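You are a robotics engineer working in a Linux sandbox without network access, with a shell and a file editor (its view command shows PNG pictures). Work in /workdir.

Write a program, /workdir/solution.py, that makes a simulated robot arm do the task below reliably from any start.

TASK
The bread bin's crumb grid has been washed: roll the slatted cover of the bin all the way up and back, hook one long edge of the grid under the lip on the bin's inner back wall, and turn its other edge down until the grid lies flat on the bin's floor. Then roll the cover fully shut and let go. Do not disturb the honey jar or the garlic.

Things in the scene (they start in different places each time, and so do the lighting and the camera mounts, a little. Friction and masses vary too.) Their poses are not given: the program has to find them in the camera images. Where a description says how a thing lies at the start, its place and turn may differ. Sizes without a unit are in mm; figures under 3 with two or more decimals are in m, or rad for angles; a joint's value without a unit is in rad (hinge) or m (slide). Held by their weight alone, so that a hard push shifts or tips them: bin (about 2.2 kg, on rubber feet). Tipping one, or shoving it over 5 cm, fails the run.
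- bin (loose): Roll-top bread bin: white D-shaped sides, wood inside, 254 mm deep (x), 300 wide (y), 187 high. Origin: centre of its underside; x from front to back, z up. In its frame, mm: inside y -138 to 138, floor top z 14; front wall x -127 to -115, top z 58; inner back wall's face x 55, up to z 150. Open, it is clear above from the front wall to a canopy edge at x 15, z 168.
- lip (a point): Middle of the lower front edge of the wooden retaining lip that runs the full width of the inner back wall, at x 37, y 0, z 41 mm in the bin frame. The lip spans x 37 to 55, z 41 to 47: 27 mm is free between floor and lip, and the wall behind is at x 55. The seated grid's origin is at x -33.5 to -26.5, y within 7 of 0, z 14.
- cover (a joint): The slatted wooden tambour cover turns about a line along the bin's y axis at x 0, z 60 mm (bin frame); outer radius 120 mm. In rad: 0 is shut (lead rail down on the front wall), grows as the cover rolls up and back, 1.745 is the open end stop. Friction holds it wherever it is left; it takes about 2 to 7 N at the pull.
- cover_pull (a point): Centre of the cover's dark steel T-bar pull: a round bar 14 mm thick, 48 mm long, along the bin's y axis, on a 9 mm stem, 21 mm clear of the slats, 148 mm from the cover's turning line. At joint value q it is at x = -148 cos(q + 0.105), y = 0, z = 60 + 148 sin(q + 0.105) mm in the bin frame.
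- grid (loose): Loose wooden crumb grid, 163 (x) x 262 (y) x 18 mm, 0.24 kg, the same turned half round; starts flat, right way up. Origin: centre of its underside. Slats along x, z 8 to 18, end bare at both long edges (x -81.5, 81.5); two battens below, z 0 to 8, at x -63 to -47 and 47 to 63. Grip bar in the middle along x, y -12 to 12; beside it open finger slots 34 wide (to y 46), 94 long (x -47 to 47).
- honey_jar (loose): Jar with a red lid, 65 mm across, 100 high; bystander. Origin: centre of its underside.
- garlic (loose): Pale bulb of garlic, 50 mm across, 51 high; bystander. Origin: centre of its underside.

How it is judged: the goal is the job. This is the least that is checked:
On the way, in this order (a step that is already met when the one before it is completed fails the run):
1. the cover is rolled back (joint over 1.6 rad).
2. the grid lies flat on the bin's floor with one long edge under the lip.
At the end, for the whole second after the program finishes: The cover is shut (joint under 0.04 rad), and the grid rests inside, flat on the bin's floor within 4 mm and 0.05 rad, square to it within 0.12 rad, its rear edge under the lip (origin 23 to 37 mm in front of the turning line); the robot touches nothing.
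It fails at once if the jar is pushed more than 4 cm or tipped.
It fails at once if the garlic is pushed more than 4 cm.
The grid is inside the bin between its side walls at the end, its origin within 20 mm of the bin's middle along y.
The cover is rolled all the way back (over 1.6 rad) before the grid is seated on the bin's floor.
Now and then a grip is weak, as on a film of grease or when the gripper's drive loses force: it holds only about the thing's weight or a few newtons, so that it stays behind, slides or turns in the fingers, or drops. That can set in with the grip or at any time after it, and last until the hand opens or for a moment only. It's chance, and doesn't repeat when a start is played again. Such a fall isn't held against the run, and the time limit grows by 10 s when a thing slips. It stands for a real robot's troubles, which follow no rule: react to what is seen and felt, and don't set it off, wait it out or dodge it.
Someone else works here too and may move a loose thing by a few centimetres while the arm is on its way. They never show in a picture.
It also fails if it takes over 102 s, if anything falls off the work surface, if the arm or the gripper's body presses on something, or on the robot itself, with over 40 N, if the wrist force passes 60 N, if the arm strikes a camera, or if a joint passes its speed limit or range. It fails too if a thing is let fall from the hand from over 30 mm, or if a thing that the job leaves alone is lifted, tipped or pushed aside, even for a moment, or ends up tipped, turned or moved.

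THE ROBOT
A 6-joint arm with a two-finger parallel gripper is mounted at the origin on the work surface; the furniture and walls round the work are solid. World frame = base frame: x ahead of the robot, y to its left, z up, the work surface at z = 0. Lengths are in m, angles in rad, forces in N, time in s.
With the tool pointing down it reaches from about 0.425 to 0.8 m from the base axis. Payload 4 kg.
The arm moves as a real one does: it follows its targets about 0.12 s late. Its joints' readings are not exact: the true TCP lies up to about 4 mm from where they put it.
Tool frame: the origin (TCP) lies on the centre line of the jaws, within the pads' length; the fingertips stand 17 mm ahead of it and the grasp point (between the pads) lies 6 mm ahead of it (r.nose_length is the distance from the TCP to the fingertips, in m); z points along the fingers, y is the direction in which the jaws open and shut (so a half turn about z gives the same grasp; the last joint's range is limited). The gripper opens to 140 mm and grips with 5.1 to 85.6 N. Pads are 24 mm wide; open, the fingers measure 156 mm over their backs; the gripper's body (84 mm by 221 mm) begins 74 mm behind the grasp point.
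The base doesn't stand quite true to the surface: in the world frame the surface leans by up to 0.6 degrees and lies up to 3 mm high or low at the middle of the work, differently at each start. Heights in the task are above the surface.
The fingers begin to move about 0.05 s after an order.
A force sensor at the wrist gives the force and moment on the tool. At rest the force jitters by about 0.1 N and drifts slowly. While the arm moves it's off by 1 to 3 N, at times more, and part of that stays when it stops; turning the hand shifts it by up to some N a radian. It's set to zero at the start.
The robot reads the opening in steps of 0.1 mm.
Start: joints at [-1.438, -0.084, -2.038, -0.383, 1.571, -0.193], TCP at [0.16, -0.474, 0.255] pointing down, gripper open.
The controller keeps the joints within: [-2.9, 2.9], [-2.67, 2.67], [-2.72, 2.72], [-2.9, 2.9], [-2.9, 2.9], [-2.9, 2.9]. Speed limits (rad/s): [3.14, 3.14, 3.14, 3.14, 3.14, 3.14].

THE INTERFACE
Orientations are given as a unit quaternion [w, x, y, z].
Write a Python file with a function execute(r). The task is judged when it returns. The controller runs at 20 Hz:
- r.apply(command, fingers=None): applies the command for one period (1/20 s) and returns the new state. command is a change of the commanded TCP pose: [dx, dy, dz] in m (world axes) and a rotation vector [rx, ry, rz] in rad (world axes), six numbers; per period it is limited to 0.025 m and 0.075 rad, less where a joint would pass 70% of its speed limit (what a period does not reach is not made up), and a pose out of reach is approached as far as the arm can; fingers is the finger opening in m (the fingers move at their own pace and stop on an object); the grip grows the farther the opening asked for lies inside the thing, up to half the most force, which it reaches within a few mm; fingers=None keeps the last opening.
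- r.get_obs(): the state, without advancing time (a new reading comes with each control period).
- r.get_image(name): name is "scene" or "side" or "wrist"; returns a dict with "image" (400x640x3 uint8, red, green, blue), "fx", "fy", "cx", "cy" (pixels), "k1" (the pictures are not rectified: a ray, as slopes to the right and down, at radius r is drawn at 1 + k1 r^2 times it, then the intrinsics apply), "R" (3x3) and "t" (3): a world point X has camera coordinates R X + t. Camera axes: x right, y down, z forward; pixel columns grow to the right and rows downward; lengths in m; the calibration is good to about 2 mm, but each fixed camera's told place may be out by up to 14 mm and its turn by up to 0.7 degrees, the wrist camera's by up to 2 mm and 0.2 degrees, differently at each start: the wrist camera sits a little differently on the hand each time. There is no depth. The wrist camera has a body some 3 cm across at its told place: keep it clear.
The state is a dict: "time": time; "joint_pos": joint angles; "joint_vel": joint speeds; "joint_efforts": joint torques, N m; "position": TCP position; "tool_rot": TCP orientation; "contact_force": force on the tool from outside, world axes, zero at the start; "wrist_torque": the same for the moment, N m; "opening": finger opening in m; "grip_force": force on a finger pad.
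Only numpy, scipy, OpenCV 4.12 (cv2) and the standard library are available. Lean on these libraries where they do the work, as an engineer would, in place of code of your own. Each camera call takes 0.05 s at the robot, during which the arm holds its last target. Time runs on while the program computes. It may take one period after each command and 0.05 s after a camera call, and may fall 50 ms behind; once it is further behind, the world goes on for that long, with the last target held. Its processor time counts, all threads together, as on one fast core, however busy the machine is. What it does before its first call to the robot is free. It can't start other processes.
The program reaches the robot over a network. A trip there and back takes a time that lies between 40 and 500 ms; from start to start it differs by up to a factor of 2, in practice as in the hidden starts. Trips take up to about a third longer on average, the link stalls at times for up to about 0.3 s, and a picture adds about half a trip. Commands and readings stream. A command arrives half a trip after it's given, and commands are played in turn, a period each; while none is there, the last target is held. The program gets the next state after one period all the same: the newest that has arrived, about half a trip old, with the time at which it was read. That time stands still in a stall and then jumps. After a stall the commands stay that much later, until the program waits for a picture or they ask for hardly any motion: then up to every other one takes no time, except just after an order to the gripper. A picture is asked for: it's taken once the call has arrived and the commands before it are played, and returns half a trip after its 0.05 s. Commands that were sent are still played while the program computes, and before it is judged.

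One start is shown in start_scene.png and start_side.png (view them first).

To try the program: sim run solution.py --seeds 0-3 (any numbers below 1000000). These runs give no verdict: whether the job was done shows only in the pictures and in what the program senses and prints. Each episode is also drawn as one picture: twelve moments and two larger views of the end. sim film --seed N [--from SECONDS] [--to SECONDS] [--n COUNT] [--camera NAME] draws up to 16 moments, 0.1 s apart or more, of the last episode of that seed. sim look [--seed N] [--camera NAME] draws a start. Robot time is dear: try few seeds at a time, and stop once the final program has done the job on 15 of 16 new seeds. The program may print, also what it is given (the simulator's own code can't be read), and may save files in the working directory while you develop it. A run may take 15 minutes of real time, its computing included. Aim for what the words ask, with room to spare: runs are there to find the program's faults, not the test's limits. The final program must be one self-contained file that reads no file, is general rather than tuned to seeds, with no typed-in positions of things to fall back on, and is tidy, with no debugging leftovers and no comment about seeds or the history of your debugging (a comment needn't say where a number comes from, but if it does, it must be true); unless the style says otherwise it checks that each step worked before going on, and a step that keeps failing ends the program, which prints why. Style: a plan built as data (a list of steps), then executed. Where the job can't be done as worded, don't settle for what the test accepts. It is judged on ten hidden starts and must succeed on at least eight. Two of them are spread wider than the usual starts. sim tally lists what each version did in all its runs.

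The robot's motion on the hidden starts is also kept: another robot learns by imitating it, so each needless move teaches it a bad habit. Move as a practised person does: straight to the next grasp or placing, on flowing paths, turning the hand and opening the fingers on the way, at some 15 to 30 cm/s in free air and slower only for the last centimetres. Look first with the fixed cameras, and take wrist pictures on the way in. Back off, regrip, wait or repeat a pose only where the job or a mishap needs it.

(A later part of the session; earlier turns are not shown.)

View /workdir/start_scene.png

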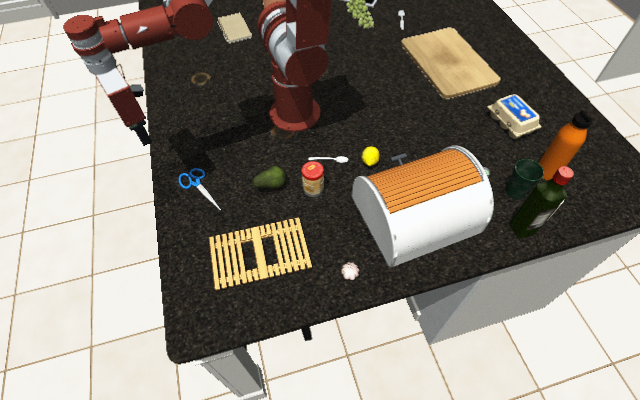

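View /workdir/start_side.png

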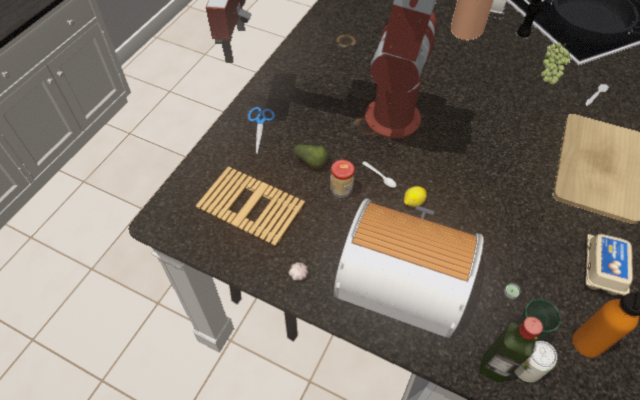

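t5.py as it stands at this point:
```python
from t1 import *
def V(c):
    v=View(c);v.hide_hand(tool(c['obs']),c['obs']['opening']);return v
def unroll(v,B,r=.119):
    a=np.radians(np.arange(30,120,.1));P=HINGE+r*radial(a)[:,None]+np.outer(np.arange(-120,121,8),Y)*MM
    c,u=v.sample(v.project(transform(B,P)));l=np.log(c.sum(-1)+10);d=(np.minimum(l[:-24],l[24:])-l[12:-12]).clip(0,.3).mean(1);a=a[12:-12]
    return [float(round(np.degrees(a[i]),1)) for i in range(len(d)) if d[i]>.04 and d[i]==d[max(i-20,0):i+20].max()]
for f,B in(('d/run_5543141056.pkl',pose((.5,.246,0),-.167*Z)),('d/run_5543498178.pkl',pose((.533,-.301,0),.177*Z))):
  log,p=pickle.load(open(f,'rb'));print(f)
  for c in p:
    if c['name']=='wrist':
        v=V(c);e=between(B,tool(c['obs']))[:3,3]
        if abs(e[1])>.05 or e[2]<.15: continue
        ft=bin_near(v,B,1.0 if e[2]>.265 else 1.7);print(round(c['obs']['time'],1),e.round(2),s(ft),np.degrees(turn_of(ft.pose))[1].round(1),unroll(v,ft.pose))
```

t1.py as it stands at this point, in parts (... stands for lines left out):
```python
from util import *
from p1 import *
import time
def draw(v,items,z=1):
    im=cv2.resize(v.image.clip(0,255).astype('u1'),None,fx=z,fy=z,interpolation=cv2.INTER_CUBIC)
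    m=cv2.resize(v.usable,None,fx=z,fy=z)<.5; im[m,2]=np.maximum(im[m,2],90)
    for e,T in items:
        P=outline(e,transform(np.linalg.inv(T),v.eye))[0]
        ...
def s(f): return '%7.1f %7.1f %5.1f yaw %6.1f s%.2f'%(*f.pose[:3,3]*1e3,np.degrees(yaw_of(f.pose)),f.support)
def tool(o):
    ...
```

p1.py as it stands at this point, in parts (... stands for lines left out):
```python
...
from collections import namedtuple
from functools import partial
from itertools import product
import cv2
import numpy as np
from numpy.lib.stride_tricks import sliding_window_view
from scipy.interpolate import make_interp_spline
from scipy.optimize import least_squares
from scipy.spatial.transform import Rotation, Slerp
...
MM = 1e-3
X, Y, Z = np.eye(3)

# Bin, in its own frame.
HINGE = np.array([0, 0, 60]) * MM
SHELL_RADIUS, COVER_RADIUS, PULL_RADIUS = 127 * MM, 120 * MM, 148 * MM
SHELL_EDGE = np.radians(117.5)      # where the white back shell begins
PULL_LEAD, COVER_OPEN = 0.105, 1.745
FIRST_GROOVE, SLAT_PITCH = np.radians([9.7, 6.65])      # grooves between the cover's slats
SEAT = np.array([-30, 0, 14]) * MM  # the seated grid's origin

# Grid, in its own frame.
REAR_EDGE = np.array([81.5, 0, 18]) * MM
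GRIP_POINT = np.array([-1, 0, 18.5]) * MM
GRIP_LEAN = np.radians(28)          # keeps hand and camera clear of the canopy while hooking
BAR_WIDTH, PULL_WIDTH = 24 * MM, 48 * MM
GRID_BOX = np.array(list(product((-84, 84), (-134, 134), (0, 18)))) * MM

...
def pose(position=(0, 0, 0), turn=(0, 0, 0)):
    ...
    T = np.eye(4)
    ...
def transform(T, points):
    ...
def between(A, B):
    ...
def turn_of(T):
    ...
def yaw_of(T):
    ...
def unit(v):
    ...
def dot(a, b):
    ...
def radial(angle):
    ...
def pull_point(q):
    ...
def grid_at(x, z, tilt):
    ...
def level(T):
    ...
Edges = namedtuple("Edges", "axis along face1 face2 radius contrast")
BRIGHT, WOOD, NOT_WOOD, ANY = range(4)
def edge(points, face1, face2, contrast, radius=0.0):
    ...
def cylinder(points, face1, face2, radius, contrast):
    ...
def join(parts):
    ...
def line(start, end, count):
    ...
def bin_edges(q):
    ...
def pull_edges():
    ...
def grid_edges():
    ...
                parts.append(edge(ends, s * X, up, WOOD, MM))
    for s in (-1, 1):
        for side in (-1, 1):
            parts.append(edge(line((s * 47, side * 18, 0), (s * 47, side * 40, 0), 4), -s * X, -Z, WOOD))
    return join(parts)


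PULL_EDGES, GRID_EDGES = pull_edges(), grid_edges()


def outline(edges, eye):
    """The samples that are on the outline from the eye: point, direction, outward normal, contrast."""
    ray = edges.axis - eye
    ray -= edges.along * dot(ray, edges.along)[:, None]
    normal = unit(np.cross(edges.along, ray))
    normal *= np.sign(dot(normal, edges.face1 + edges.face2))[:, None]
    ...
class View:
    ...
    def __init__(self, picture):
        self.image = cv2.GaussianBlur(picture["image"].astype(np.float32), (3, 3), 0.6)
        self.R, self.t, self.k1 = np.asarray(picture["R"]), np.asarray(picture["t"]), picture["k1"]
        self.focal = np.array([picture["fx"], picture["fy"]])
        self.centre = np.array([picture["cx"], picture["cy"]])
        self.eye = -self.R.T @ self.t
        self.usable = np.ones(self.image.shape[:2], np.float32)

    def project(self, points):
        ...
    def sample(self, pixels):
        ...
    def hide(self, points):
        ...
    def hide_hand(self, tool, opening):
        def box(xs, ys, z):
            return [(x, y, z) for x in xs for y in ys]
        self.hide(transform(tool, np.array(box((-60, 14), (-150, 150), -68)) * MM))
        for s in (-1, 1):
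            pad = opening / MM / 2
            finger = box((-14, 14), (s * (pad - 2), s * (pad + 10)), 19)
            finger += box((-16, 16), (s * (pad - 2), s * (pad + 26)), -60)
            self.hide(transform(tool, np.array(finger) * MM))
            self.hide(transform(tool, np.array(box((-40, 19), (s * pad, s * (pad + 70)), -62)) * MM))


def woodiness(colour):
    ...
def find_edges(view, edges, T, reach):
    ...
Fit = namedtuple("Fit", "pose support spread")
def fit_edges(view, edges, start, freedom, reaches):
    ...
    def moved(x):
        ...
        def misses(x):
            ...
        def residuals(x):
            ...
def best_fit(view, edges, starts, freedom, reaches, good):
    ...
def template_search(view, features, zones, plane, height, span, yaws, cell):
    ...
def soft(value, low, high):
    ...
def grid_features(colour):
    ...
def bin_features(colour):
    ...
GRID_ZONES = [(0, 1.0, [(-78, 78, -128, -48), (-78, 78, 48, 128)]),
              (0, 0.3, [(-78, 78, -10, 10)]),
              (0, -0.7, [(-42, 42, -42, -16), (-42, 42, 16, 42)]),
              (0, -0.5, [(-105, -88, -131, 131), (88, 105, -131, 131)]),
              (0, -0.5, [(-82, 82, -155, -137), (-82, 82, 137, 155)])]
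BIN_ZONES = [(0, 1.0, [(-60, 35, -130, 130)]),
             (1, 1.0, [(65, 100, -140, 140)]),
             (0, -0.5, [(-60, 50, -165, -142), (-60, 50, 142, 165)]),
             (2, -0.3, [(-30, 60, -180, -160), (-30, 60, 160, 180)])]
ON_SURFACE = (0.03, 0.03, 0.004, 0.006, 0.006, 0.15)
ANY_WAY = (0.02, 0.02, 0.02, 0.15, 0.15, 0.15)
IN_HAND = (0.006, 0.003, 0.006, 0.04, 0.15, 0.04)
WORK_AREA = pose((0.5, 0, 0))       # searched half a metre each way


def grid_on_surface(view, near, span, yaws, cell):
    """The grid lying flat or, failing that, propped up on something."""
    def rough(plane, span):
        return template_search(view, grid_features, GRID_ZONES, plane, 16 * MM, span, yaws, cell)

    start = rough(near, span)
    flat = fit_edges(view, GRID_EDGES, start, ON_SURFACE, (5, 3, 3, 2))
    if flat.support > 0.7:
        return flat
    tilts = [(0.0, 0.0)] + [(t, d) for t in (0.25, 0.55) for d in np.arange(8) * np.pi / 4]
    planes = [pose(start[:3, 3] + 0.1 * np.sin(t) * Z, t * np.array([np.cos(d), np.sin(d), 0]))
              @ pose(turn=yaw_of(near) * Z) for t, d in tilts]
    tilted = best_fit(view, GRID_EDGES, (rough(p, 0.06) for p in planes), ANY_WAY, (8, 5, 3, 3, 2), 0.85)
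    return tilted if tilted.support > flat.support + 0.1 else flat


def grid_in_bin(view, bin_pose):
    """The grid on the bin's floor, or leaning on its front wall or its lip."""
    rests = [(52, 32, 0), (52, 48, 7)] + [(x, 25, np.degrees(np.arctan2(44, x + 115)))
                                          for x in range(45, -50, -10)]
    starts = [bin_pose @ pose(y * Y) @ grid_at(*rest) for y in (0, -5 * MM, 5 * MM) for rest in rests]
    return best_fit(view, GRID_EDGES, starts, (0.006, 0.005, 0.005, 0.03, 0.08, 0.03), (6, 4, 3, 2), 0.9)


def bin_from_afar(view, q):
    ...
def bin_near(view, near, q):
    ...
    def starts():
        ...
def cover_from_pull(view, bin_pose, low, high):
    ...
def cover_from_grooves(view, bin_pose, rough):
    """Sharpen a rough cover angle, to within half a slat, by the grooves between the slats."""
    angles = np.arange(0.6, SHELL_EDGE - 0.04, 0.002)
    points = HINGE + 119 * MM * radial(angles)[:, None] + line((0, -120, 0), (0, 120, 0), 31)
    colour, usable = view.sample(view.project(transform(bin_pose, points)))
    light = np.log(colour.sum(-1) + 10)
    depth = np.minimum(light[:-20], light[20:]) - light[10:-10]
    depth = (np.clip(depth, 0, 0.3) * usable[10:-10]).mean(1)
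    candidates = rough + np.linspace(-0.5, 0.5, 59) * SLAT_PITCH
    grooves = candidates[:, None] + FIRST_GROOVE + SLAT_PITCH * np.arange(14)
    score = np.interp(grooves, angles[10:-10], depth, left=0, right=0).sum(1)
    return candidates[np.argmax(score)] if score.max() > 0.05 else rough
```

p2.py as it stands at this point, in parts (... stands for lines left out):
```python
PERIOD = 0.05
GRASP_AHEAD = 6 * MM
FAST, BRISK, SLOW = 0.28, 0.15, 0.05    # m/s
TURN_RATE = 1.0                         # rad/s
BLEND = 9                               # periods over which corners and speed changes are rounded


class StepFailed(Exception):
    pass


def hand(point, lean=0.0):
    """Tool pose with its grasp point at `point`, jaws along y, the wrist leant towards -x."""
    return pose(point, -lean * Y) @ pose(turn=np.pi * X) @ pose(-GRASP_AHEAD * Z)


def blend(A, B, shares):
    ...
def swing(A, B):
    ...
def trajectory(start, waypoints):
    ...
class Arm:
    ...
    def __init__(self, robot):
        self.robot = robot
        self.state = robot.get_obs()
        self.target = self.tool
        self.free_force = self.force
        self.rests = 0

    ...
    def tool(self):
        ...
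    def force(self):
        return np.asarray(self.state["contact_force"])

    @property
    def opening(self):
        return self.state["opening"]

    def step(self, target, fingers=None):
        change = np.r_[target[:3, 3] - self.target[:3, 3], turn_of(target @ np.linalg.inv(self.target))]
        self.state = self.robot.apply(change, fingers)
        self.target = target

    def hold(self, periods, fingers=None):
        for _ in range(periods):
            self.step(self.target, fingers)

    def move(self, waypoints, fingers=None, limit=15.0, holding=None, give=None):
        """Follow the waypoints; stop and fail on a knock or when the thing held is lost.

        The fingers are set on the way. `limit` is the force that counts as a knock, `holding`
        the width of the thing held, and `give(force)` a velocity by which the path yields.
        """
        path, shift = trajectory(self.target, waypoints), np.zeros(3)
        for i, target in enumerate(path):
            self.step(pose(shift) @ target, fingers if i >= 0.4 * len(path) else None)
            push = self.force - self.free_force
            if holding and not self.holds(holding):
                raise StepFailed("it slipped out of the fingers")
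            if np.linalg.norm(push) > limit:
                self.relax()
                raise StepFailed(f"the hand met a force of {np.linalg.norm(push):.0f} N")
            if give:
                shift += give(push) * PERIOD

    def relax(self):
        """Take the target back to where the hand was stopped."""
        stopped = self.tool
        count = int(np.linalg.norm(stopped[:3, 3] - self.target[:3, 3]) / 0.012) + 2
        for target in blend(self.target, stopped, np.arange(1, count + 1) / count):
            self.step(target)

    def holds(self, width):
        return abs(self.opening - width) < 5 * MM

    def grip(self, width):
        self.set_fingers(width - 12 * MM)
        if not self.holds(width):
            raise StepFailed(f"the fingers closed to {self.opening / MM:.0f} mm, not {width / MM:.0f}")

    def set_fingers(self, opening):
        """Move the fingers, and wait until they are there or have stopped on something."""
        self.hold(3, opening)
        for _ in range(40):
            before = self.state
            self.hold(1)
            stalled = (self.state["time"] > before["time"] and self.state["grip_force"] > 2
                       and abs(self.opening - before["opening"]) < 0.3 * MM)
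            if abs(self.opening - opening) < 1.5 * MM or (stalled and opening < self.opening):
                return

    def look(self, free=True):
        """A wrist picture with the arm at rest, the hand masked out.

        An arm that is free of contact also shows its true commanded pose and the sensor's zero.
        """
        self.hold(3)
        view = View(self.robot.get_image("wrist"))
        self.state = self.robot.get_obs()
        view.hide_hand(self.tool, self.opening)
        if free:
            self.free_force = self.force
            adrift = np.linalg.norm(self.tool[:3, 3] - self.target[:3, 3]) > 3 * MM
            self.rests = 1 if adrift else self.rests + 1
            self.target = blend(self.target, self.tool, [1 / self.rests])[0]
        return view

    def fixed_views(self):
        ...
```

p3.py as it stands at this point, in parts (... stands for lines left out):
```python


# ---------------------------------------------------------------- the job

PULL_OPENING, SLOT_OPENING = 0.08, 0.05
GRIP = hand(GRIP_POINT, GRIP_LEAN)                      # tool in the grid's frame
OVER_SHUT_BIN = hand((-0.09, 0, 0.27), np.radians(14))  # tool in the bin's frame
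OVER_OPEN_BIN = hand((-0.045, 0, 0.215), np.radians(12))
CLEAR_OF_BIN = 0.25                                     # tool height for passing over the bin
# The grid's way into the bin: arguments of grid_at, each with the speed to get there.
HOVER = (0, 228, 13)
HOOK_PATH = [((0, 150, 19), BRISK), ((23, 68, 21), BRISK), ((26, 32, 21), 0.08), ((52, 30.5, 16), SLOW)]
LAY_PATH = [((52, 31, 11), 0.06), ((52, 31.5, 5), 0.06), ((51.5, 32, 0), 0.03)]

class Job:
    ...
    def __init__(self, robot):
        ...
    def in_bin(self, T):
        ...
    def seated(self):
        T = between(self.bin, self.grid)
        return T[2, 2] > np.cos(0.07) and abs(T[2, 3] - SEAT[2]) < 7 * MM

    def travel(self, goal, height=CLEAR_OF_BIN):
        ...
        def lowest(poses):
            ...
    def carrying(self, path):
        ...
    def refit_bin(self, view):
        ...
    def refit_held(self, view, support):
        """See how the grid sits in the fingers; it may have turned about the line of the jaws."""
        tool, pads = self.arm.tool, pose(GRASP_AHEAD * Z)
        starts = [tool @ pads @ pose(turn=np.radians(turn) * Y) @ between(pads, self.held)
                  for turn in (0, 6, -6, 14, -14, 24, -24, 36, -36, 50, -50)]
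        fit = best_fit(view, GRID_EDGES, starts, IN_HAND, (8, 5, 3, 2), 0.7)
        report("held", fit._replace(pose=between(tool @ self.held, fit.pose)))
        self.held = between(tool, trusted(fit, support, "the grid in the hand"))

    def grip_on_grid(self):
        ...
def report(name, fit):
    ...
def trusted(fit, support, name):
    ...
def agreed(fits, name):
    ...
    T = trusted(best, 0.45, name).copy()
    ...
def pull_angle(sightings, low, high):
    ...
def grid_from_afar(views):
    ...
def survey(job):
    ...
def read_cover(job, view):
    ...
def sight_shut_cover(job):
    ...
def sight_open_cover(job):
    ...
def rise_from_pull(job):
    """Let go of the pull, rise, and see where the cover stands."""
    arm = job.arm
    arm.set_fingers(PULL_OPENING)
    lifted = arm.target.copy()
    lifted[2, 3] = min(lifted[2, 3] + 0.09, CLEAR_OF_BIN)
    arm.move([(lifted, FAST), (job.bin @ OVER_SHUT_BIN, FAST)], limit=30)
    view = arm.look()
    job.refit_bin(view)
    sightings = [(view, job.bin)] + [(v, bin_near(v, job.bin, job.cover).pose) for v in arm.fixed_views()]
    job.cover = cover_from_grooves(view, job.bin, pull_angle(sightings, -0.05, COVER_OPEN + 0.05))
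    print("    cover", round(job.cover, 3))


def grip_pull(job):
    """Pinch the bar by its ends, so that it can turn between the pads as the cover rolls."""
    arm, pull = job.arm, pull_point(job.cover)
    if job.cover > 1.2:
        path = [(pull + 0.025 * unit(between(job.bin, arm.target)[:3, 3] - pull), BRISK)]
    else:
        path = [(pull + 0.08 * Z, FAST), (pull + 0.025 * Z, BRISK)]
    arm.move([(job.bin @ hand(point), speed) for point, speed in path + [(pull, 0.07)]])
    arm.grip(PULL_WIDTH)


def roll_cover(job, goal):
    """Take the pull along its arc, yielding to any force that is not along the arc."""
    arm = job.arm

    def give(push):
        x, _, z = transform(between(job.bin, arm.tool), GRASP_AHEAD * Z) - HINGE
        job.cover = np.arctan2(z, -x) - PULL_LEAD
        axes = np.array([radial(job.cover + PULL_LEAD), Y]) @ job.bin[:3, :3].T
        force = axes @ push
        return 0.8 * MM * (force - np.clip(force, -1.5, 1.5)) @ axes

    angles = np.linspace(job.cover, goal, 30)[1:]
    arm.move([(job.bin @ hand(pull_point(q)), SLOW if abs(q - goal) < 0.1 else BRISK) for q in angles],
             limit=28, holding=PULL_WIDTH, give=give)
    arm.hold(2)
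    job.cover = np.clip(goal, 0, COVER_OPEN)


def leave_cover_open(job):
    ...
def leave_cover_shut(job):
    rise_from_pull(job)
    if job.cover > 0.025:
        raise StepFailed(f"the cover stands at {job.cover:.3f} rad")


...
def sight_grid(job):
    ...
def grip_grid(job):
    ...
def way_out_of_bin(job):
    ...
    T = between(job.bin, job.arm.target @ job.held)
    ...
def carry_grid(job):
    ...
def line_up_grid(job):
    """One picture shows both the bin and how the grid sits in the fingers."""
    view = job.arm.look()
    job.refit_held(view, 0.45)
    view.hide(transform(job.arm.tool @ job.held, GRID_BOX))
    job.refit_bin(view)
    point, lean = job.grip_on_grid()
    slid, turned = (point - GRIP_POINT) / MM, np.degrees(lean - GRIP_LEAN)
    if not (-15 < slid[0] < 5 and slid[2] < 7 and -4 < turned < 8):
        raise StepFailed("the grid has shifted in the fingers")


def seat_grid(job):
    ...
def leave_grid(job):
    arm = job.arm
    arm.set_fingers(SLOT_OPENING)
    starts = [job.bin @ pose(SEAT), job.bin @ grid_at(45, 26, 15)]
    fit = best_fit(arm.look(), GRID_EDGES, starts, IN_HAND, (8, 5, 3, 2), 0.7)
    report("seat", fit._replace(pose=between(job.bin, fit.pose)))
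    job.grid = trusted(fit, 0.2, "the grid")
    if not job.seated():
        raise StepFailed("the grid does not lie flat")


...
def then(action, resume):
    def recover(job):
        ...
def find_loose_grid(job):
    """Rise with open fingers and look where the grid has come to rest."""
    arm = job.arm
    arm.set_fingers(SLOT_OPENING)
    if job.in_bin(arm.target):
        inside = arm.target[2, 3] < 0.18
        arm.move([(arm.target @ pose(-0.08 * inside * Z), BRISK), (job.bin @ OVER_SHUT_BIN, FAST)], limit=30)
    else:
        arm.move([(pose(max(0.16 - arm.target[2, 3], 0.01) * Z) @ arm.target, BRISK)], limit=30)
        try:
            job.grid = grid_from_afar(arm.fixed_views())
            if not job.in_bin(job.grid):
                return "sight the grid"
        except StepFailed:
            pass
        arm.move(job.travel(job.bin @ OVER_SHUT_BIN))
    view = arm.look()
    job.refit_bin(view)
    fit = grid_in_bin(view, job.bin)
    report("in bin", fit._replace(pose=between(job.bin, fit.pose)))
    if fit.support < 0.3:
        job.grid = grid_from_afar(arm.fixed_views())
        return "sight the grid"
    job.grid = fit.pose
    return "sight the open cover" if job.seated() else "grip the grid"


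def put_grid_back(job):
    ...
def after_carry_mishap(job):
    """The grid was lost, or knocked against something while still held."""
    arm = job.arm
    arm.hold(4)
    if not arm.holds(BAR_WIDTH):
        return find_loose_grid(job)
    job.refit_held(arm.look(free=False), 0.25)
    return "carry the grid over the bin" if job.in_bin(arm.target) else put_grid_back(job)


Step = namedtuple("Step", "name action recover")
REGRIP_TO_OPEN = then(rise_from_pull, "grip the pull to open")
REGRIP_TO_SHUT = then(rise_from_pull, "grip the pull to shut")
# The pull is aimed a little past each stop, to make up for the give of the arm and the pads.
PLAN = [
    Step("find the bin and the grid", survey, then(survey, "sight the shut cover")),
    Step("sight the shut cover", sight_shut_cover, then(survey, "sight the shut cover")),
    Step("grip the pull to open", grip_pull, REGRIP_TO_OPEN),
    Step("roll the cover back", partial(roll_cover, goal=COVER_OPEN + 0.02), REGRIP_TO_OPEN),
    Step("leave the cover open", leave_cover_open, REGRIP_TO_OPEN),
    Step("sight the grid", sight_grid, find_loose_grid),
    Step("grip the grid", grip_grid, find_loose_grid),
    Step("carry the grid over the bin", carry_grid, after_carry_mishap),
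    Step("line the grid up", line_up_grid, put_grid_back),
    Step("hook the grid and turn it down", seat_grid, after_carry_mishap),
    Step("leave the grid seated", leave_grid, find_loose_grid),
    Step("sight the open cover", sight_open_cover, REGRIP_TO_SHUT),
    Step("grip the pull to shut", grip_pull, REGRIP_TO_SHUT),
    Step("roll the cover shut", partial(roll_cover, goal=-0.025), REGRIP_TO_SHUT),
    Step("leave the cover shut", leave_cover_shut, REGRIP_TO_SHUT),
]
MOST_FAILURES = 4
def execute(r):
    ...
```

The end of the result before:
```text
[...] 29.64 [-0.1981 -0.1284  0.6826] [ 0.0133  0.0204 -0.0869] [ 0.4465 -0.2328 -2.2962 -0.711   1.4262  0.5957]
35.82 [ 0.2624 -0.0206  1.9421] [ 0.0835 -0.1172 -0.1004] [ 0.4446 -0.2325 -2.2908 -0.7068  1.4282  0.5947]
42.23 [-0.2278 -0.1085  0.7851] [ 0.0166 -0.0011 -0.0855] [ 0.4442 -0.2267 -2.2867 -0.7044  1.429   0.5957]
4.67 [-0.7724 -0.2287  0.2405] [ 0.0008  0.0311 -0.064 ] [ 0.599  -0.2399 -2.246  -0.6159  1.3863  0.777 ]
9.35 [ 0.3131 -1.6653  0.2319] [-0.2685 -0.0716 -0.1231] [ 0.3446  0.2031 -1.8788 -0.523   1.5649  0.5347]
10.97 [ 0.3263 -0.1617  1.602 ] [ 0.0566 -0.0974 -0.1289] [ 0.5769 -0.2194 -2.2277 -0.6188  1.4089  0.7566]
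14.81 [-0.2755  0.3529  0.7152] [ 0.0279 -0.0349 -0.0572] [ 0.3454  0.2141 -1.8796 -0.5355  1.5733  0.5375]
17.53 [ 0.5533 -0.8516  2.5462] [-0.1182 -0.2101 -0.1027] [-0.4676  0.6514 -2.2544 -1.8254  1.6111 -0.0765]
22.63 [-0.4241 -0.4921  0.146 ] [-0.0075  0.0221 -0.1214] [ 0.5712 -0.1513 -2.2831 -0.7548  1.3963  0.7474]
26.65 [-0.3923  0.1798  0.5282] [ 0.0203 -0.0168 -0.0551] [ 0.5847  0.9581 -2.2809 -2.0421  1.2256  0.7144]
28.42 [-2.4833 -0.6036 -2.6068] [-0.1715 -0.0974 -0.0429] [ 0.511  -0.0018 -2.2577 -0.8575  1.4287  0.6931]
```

```bash
cd /workdir; cat p1.py p2.py p3.py > sol.py; sed -i 's/from p1 import/from sol import/' t1.py; cat > t8.py <<'E'
from t1 import *
def V(c):
    v=View(c);v.hide_hand(tool(c['obs']),c['obs']['opening']);return v
log,p=pickle.load(open('d/run_5543498178.pkl','rb'));p=[c for c in p if c['name']=='wrist'];out=[]
v=V(p[4]);f=grid_on_surface(v,pose((.58,.34,0),.69*Z),.08,range(-30,31,3),.004);print(s(f));out.append(draw(v,[(GRID_EDGES,f.pose)],2.5)[100:850,200:1500])
v=V(p[5]);T=tool(p[5]['obs'])@np.linalg.inv(GRIP)
for dx in(0,.003,-.003):
  f=fit_edges(v,GRID_EDGES,T@pose(dx*X),IN_HAND,(8,5,3,2));print(between(T,f.pose)[:3,3],f.support)
out.append(draw(v,[(GRID_EDGES,f.pose)],2.5)[100:850,200:1500])
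mont(out,1)
E
python3 t8.py
```

View /workdir/m.png

```text
  574.4   349.5  -1.5 yaw   39.5 s0.72
[-0.004   0.0027 -0.0009] 0.8024691358024691
[ 0.0053  0.0025 -0.0009] 0.6022727272727273
[-0.004   0.0027 -0.0009] 0.8024691358024691
```

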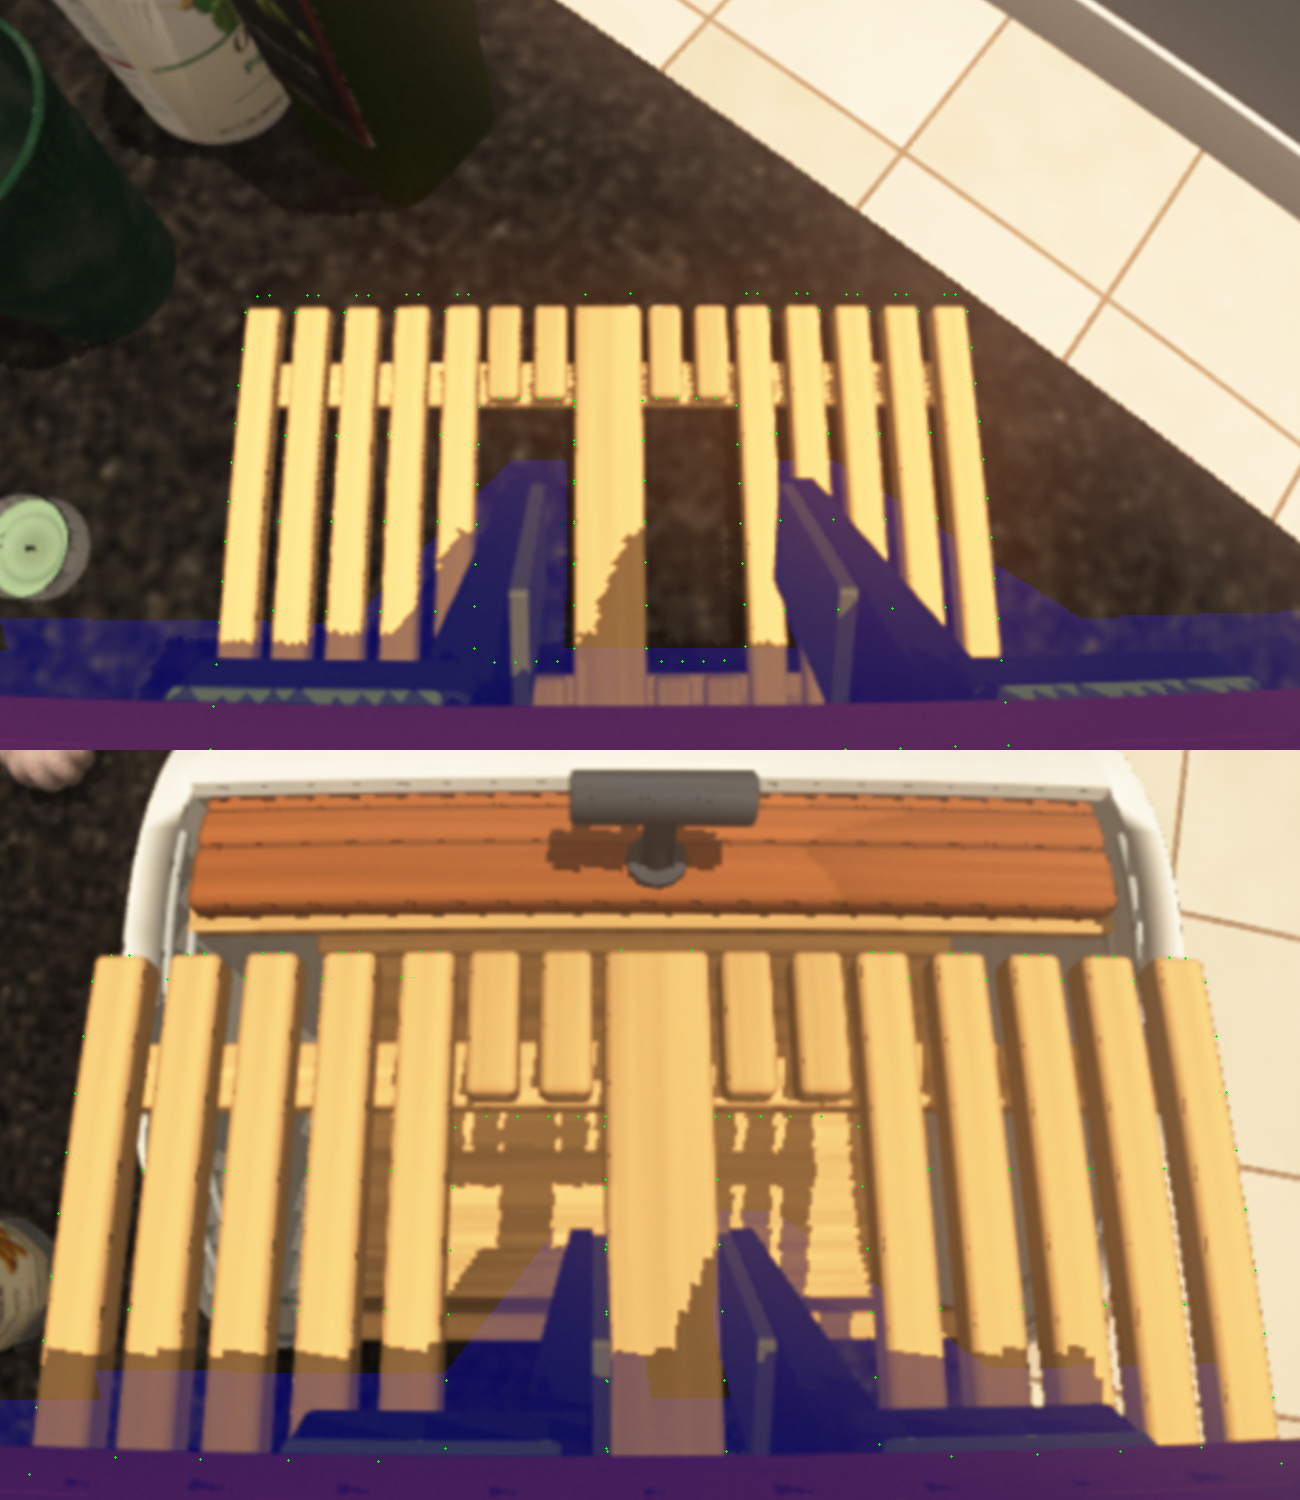

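```bash
cd /workdir; python3 - <<'E'
def sub(s,a,b):
    assert a in s,a
    return s.replace(a,b)
s=open('p1.py').read()
s=sub(s,"[9.7, 6.65]","[10.0, 6.745]");s=sub(s,"119 * MM * radial","117.7 * MM * radial")
s=sub(s,"PULL_EDGES, GRID_EDGES = pull_edges(), grid_edges()\n","PULL_EDGES, GRID_EDGES = pull_edges(), grid_edges()\nSLAT_SIDES = Edges(*(column[np.abs(GRID_EDGES.along[:, 0]) > 0.5] for column in GRID_EDGES))\n")
a=s.index('def grid_on_surface');b=s.index('def grid_in_bin')
s=s[:a]+'''def slid(start, *shifts):
    """Starts for a fit: a pose, and the same shifted along its x axis by some millimetres."""
    return [start @ pose(shift * MM * X) for shift in (0, *shifts)]


def grid_on_surface(view, near, span, yaws, cell):
    """The grid lying flat or, failing that, propped up on something."""
    def rough(plane, span):
        return template_search(view, grid_features, GRID_ZONES, plane, 16 * MM, span, yaws, cell)

    start = rough(near, span)
    flat = best_fit(view, GRID_EDGES, slid(start, -7, 7, -14, 14), ON_SURFACE, (5, 3, 3, 2), 0.9)
    if flat.support > 0.75:
        return flat
    tilts = [(0.0, 0.0)] + [(t, d) for t in (0.25, 0.55) for d in np.arange(8) * np.pi / 4]
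    planes = [pose(start[:3, 3] + 0.1 * np.sin(t) * Z, t * np.array([np.cos(d), np.sin(d), 0]))
              @ pose(turn=yaw_of(near) * Z) for t, d in tilts]
    tilted = best_fit(view, GRID_EDGES, (rough(p, 0.06) for p in planes), ANY_WAY, (8, 5, 3, 3, 2), 0.9)
    tilted = best_fit(view, GRID_EDGES, slid(tilted.pose, -7, 7), ANY_WAY, (5, 3, 2), 0.9)
    return tilted if tilted.support > flat.support + 0.1 else flat


'''+s[b:]
s=sub(s,'''    rests = [(52, 32, 0)''','''    view.hide(transform(bin_pose, BACK_OF_BIN))
    rests = [(52, 32, 0)''')
s=sub(s,"# Grid, in its own frame.","""BACK_OF_BIN = np.array([(x, y, z) for x, z in ((35, 41), (55, 41), (13, 166), (60, 200))
                        for y in (-150, 150)]) * MM     # lip, wall and canopy

# Grid, in its own frame.""")
s=sub(s,"# the seated grid's origin\n\n","# the seated grid's origin\n") if "# the seated grid's origin\n\nBACK" in s else s
s=sub(s,"        self.eye = -self.R.T @ self.t\n","        self.eye = -self.R.T @ self.t\n        self.camera = pose(self.eye, Rotation.from_matrix(self.R.T).as_rotvec())\n        self.tool = None    # for a wrist picture, the tool's pose as it was taken\n")
s=sub(s,"        def box(xs, ys, z):\n            return [(x, y, z) for x in xs for y in ys]\n","        def box(xs, ys, z):\n            return [(x, y, z) for x in xs for y in ys]\n\n        self.tool = tool\n")
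open('p1.py','w').write(s)

s=open('p2.py').read()
s=sub(s,"        self.state = robot.get_obs()\n        self.target = self.tool\n","        camera = View(robot.get_image(\"wrist\")).camera\n        self.state = robot.get_obs()\n        self.mount = between(camera, self.tool)\n        self.target = self.tool\n        self.fingers = None\n        self.squeeze = None     # pad force to be kept, for a light grip\n")
a=s.index('    def step(');b=s.index('    def hold(')
s=s[:a]+'''    def step(self, target, fingers=None):
        if fingers is not None:
            self.fingers, self.squeeze = fingers, None
        elif self.squeeze:
            self.fingers += np.clip(self.state["grip_force"] - self.squeeze, -8, 20) * SQUEEZE_GAIN
        change = np.r_[target[:3, 3] - self.target[:3, 3], turn_of(target @ np.linalg.inv(self.target))]
        self.state = self.robot.apply(change, self.fingers)
        self.target = target

'''+s[b:]
s=sub(s,"\n\n\nclass StepFailed","\nSQUEEZE_GAIN = 3e-6                     # m of finger opening per period, per N too much\n\n\nclass StepFailed")
a=s.index('    def move(');b=s.index('    def set_fingers')
s=s[:a]+'''    def move(self, waypoints, fingers=None, limit=15.0, holding=None, give=None):
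        """Follow the waypoints; stop and fail on a knock or when the thing held is lost.

        The fingers are set on the way. `limit` is the force that counts as a knock, `holding`
        the width of the thing held, and `give(force)` a velocity by which the path yields.
        """
        path, shift = trajectory(self.target, waypoints), np.zeros(3)
        for i, target in enumerate(path):
            self.step(pose(shift) @ target, fingers if i >= 0.4 * len(path) else None)
            push = self.force - self.free_force
            if holding and not self.holds(holding):
                raise StepFailed("it slipped out of the fingers")
            if np.linalg.norm(push) > limit:
                if not give:    # the news is some periods old: go back that far
                    for earlier in path[max(i - 7, 0):i][::-1]:
                        self.step(earlier)
                raise StepFailed(f"the hand met a force of {np.linalg.norm(push):.0f} N")
            if give:
                shift += give(push) * PERIOD

    def holds(self, width):
        return self.state["grip_force"] > 0.5 and abs(self.opening - width) < 5 * MM

    def grip(self, width, squeeze=None):
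        """Grip with the full force, or lightly with a pad force of `squeeze`."""
        self.set_fingers(width - (0.5 if squeeze else 12) * MM)
        self.squeeze = squeeze
        for _ in range(20):
            if self.holds(width):
                return
            self.hold(1)
        raise StepFailed(f"the fingers closed to {self.opening / MM:.0f} mm without a hold")

'''+s[b:]
s=sub(s,"view.hide_hand(self.tool, self.opening)","view.hide_hand(view.camera @ self.mount, self.opening)")
s=sub(s,"> 3 * MM\n","> 6 * MM\n")
open('p2.py','w').write(s)

s=open('p3.py').read()
s=sub(s,"PULL_OPENING, SLOT_OPENING = 0.08, 0.05\n","""PULL_OPENING, SLOT_OPENING = 0.08, 0.05
PULL_SQUEEZE = 12.0     # N: light, so that the bar slides before the stiff arm can shove the bin
PULL_CREEP = 6 * MM     # per radian that the bar turns between the pads, the hand gains this on it
""")
s=sub(s,"arm.grip(PULL_WIDTH)","arm.grip(PULL_WIDTH, PULL_SQUEEZE)")
a=s.index("        return 0.8 * MM");b=s.index("    arm.hold(2)")
s=s[:a]+'''        return 0.15 * MM * (force - np.clip(force, -3, 3)) @ axes

    angles = np.linspace(job.cover, goal, 30)
    creep = PULL_CREEP * (radial(angles + PULL_LEAD) - radial(job.cover + PULL_LEAD))
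    speeds = np.where(np.abs(angles - goal) < 0.12, SLOW, BRISK)
    arm.move([(job.bin @ hand(point), speed) for point, speed in zip(pull_point(angles) + creep, speeds)][1:],
             limit=38, holding=PULL_WIDTH, give=give)
'''+s[b:]
s=sub(s,"job.cover > 0.025","job.cover > 0.02")
s=sub(s,"COVER_OPEN + 0.02)","COVER_OPEN + 0.015)");s=sub(s,"goal=-0.025","goal=-0.03")
a=s.index("        tool, pads = self.arm.tool");b=s.index('        report("held"')
s=s[:a]+'''        tool, pads, reaches = view.tool, pose(GRASP_AHEAD * Z), (8, 5, 3, 2)
        fit = best_fit(view, GRID_EDGES, slid(tool @ self.held, -4, 4), IN_HAND, reaches, 0.9)
        if fit.support < 0.7:
            starts = [tool @ pads @ pose(turn=np.radians(turn) * Y) @ between(pads, self.held)
                      for turn in (5, -5, 10, -10, 16, -16, 24, -24, 34, -34, 46, -46, 60, -60)]
            turned = best_fit(view, GRID_EDGES, starts, IN_HAND, reaches, 0.8)
            turned = best_fit(view, GRID_EDGES, slid(turned.pose, -5, 5), IN_HAND, reaches, 0.9)
            fit = max(fit, turned, key=lambda f: f.support)
'''+s[b:]
s=sub(s,"job.arm.tool @ job.held, GRID_BOX","view.tool @ job.held, GRID_BOX")
a=s.index("    starts = [job.bin @ pose(SEAT)");b=s.index('    report("seat"')
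s=s[:a]+'''    view = arm.look()
    view.hide(transform(job.bin, BACK_OF_BIN))
    starts = [job.bin @ pose(SEAT), job.bin @ grid_at(45, 26, 15), job.bin @ grid_at(52, 48, 7)]
    fit = best_fit(view, SLAT_SIDES, starts, (MM, *IN_HAND[1:]), (8, 5, 3, 2), 0.8)
'''+s[b:]
s=sub(s,"np.cos(0.07) and abs(T[2, 3] - SEAT[2]) < 7 * MM","np.cos(0.08) and abs(T[2, 3] - SEAT[2]) < 8 * MM")
open('p3.py','w').write(s)
E
cat p1.py p2.py p3.py rec.py > dev.py; sim run dev.py --seeds 0-2
```

```text
seed 0: ran (13.65 s, 0.27 s of it while the program computed)
  peaks (forces smoothed over 0.04 s; joint_speed as a share of its limit): {'wrist_N': 8.11, 'joint_speed': 0.24}
  printed:
      > find the bin and the grid 0.1
        the bin [451.6 299.4  12.7] [  0.    0.3 -10.7] 0.92
        the bin [454.6 294.9   3.8] [  0.6   0.3 -11.1] 1.0
        pull [0.44  0.464] [0.025 0.039] [0.44 0.78]
        the grid [ 578.2 -174.6    6.9] [-1.000e-01  0.000e+00  1.582e+02] 0.99
        the grid [ 584.7 -172.4    1.1] [ 1.000e-01 -0.000e+00  1.585e+02] 0.89
      > sight the shut cover 0.1
        bin [460.8 292.3   4.8] [  0.2  -0.7 -10.9] 0.98
        cover 0.502
      > grip the pull to open 4.9
      > roll the cover back 6.7
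    Could not roll the cover back: it slipped out of the fingers.
        bin [460.9 292.4   4.8] [  0.3  -0.7 -10.9] 0.97
        pull [0.539 0.115 1.095] [0.015 0.018 0.016] [0.31 0.34 0.28]
    Could not roll the cover back: the cover's pull cannot be made out in the pictures.
        bin [461.  292.5   4.8] [  0.4  -0.8 -10.8] 0.96
        pull [0.538 0.118 1.094] [0.015 0.018 0.016] [0.27 0.31 0.31]
    Could not roll the cover back: the cover's pull cannot be made out in the pictures.
        bin [461.  292.5   4.9] [  0.4  -0.8 -10.8] 0.97
        pull [0.537 0.115 1.094] [0.014 0.018 0.016] [0.37 0.31 0.28]
    Could not roll the cover back: the cover's pull cannot be made out in the pictures.
    Giving up: this step keeps failing.
    saved d/run_5919434491.pkl
seed 1: ran (30.12 s, 0.25 s of it while the program computed)
  peaks (forces smoothed over 0.04 s; joint_speed as a share of its limit): {'wrist_N': 24.83, 'joint_speed': 0.55}
  printed:
      > find the bin and the grid 0.1
        the bin [ 540.1 -308.9  -10. ] [ 0.   0.3 10.5] 0.94
        the bin [ 529.6 -311.7   -1.8] [-0.1  0.4 10.1] 0.83
        pull [0.014 0.032] [0.018 0.014] [0.8  0.91]
        the grid [585.  340.    1.9] [ 0.2  0.1 39.5] 0.85
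        the grid [576.5 339.2   1.7] [-0.   0.1 39.2] 0.99
      > sight the shut cover 0.1
        bin [ 533.4 -304.5   -1.3] [ 0.2  0.1 10.5] 0.86
        cover 0.013
      > grip the pull to open 2.9
      > roll the cover back 4.8
      > leave the cover open 7.4
        bin [ 531.4 -302.6   -1.4] [0.  0.6 9.8] 0.94
        pull [1.776] [0.007] [0.44]
        cover 1.737
      > sight the grid 8.1
        grid [571.3 347.1  -1.6] [ 0.1  0.1 39.5] 0.95
      > grip the grid 11.4
      > carry the grid over the bin 13.2
      > line the grid up 16.6
        held [-0.4  1.9 -0.8] [0.4 0.3 0.1] 0.8
        bin [ 532.4 -302.4   -1.7] [ 0.2 -0.2  9.8] 0.84
      > hook the grid and turn it down 16.9
      > leave the grid seated 19.9
        seat [-30.   -2.3  15.1] [ 0.2  1.2 -0.2] 0.51
      > sight the open cover 20.6
        bin [ 532.3 -302.2   -1.3] [ 0.2 -0.1  9.8] 0.83
        cover 1.759
      > grip the pull to shut 22.2
      > roll the cover shut 23.8
      > leave the cover shut 26.4
        bin [ 531.3 -301.8   -1.2] [0.3 0.1 9.8] 0.8
        pull [0.016 1.06  0.026] [0.026 0.016 0.015] [0.86 0.63 0.84]
        cover 0.003
    The grid is seated and the cover is shut.
    saved d/run_5924982986.pkl
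seed 2: ran (32.1 s, 0.26 s of it while the program computed)
  peaks (forces smoothed over 0.04 s; joint_speed as a share of its limit): {'wrist_N': 28.82, 'joint_speed': 0.7}; upsets: ['grid was moved 19 mm at 12.3 s']
  printed:
      > find the bin and the grid 0.2
        the bin [493.  256.9  -2.2] [ 0.2  0.2 -8.8] 0.98
        the bin [517.3 254.2  -4.6] [ 0.4 -0.2 -8.9] 0.99
        pull [0.282 0.278] [0.024 0.03 ] [0.55 0.91]
        the grid [ 549.  -199.6   -6.6] [-1.000e-01 -2.000e-01  1.072e+02] 0.99
        the grid [ 575.5 -197.7   -3.5] [ -0.   -0.3 107.1] 0.84
      > sight the shut cover 0.2
        bin [498.3 245.5   0.8] [ 0.1 -0.8 -9.4] 0.91
        cover 0.272
      > grip the pull to open 5.0
      > roll the cover back 6.9
      > leave the cover open 9.2
        bin [497.5 245.7  -0.7] [ 0.3 -0.2 -9.3] 0.93
        pull [1.74] [0.007] [0.94]
        cover 1.738
      > sight the grid 10.2
        grid [ 570.  -219.2   -3.2] [  0.1  -0.1 -73. ] 0.99
      > grip the grid 12.9
      > carry the grid over the bin 14.7
      > line the grid up 17.5
        held [-0.6  0.3 -0.4] [-0.1  0.4 -0. ] 0.79
        bin [499.1 245.3  -0.8] [ 0.3 -0.9 -9.3] 0.86
      > hook the grid and turn it down 18.0
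      > leave the grid seated 20.9
        seat [-30.    1.9  15.1] [-0.4  0.9  0. ] 0.65
      > sight the open cover 22.0
        bin [498.2 245.8   0.5] [ 0.2 -0.7 -9.3] 0.82
        cover 1.754
      > grip the pull to shut 23.7
      > roll the cover shut 25.4
      > leave the cover shut 28.0
        bin [498.2 245.7   0.9] [ 0.3 -0.7 -9.3] 0.91
        pull [ 0.003  0.008 -0.015] [0.024 0.014 0.016] [0.68 0.84 0.81]
        cover 0.003
    The grid is seated and the cover is shut.
    saved d/run_5927047251.pkl
seed 0 drawn, picture: /workdir/pics/film_22_0.png
seed 1 drawn, picture: /workdir/pics/film_22_1.png
seed 2 drawn, picture: /workdir/pics/film_22_2.png
3 run
```

```bash
cd /workdir; cat p1.py p2.py p3.py > sol.py; cat > t9.py <<'E'
from t1 import *
def V(c):
    v=View(c);v.hide_hand(tool(c['obs']),c['obs']['opening']);return v
out=[]
for f,B in(('d/run_5919434491.pkl',pose((.461,.292,0),-.19*Z)),('d/run_5543141056.pkl',pose((.5,.246,0),-.167*Z)),('d/run_5543498178.pkl',pose((.533,-.301,0),.177*Z))):
  log,p=pickle.load(open(f,'rb'));print(f);n=0
  for c in p:
    if c['name']=='wrist':
        v=V(c);e=between(B,tool(c['obs']))[:3,3]
        if abs(e[1])>.05 or e[2]<.15 or n>(0 if '919' in f else 7): continue
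        n+=1;ft=bin_near(v,B,1.0 if e[2]>.265 else 1.7)
        a=np.radians(np.arange(12,117,2.));P=HINGE+.119*radial(a)[:,None]+np.outer(np.arange(-120,121,8),Y)*MM
        col,u=v.sample(v.project(transform(ft.pose,P)));r=col[...,1]/(col[...,0]+1);r[~u]=np.nan
        print('%4.1f'%c['obs']['time'],' '.join('%2d'%min(99,100*x) for x in np.nan_to_num(np.nanmedian(r,1))))
        if e[2]>.265 and len(out)<6: out.append(draw(v,[],3)[600:1000,500:1450])
print('    ',' '.join('%2d'%(x%100) for x in range(12,117,2)))
mont(out,2)
E
python3 t9.py 2>/dev/null
```

View /workdir/m.png

```text
d/run_5919434491.pkl
 4.9 72 72 72 72 70 65 61 61 61 61 61 61 61 61 61 61 62 62 62 63 63 63 63 63 63 64 63 61 64 64 62 65 66 64 63 66 66 61 67 66 62 65 66 64 63 65 64 62 64 64 62 64 64
d/run_5543141056.pkl
 4.7 71 68 64 61 60 60 61 60 60 61 62 61 61 62 61 61 62 62 62 62 64 62 63 63 62 63 63 62 65 64 63 65 65 65 62 68 67 62 69 66 63 65 67 64 62 66 64 61 66 64 63 67 63
 9.8  0  0  0  0  0  0  0  0  0  0  0  0  0  0  0  0  0  0  0  0  0  0  0  0  0  0  0  0  0  0  0  0  0  0  0  0  0  0  0  0 91 85 64 69 66 63 60 60 60 60 62 60 60
11.5 91 90 90 90 90 88 82 74 72 72 72 74 88 91 90 91 92 92 92 92 92 92 91 89 90 88 85 86 89 89 86 92 92 91 92 92 91 93 73 73 73 72 60 64 65 65 64 61 65 63 62 66 63
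15.7  0  0  0  0  0  0  0  0  0  0  0  0  0  0  0  0  0  0  0  0  0  0  0  0  0  0  0  0  0  0  0  0  0  0  0  0  0  0  0  0  0 90 89 88 74 68 65 64 61 60 60 60 59
23.6 72 72 72 72 72 72 72 72 72 72 72 72 72 72 72 77 80 79 78 79 79 80 79 79 79 79 78 79 80 79 78 73 78 78 78 79 80 80 79 79 78 79 72 85 59 61 62 62 61 60 62 61 60
29.6 91 91 91 91 89 83 75 72 72 72 76 89 86 81 85 89 89 82 81 83 77 77 90 91 90 87 88 90 91 88 89 87 88 88 89 89 90 81 73 73 72 73 72 92 60 64 64 65 64 62 66 63 62
31.3  0  0  0  0  0  0  0  0  0  0  0  0  0  0  0 71 72 72 72 74 88 88 89 89 91 91 91 86 88 89 88 84 87 89 84 90 90 90 90 90 90 79 72 90 59 63 63 64 63 61 64 63 62
36.4 92 92 92 92 91 88 79 73 72 72 73 80 88 84 86 83 91 91 91 91 83 63 64 64 64 64 64 64 63 64 65 65 60 68 67 62 69 68 65 64 68 65 61 67 65 62 67 65 63 66 65 63 63
d/run_5543498178.pkl
 2.6 54 54 54 54 54 54 54 54 54 54 54 54 55 54 54 55 56 55 55 56 55 55 55 55 56 56 56 56 56 56 55 57 57 56 58 57 56 57 58 58 56 59 59 57 60 59 60 85 82 82 85 80 76
 7.8  0  0  0  0  0  0  0  0  0  0  0  0  0  0  0  0  0  0  0  0  0  0  0  0  0  0  0  0  0  0  0  0  0  0  0  0  0  0  0 77 81 86 85 63 56 56 56 57 57 58 61 59 60
 9.4 83 83 84 84 84 82 76 69 67 67 80 87 86 86 86 87 88 86 87 88 85 85 88 89 87 86 83 88 89 89 88 89 89 71 69 69 69 69 70 69 69 70 57 59 58 58 59 59 60 60 60 61 61
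13.2  0  0  0  0  0  0  0  0  0  0  0  0  0  0  0  0  0  0  0  0  0  0  0  0  0  0  0  0  0  0  0  0  0  0  0  0  0  0  0  0  0 78 78 81 65 57 58 57 57 59 59 60 63
22.0 71 75 79 76 71 70 70 77 79 79 80 80 80 80 80 81 79 79 81 81 79 79 80 80 78 74 77 79 78 78 75 79 79 80 80 79 78 78 78 78 78 71 70 77 58 57 57 58 58 58 59 59 59
27.3  0  0  0  0  0  0  0  0  0  0  0  0  0  0 69 69 69 69 69 70 70 70 70 70 70 70 70 83 86 85 85 84 85 85 85 85 85 83 77 70 70 70 70 78 59 57 57 58 58 59 59 59 60
32.0 83 83 83 84 84 82 75 69 68 68 77 83 80 84 85 85 87 87 86 84 84 84 70 71 76 59 56 56 56 56 55 57 57 55 57 57 56 57 57 58 55 58 58 56 59 58 59 59 60 60 60 61 61
37.9 54 53 53 54 54 54 54 54 55 54 54 54 55 54 54 55 55 55 55 56 55 55 56 55 56 56 55 56 56 56 56 56 57 55 57 58 56 58 58 57 58 58 59 58 60 59 70 85 82 83 85 80 75
     12 14 16 18 20 22 24 26 28 30 32 34 36 38 40 42 44 46 48 50 52 54 56 58 60 62 64 66 68 70 72 74 76 78 80 82 84 86 88 90 92 94 96 98  0  2  4  6  8 10 12 14 16
```

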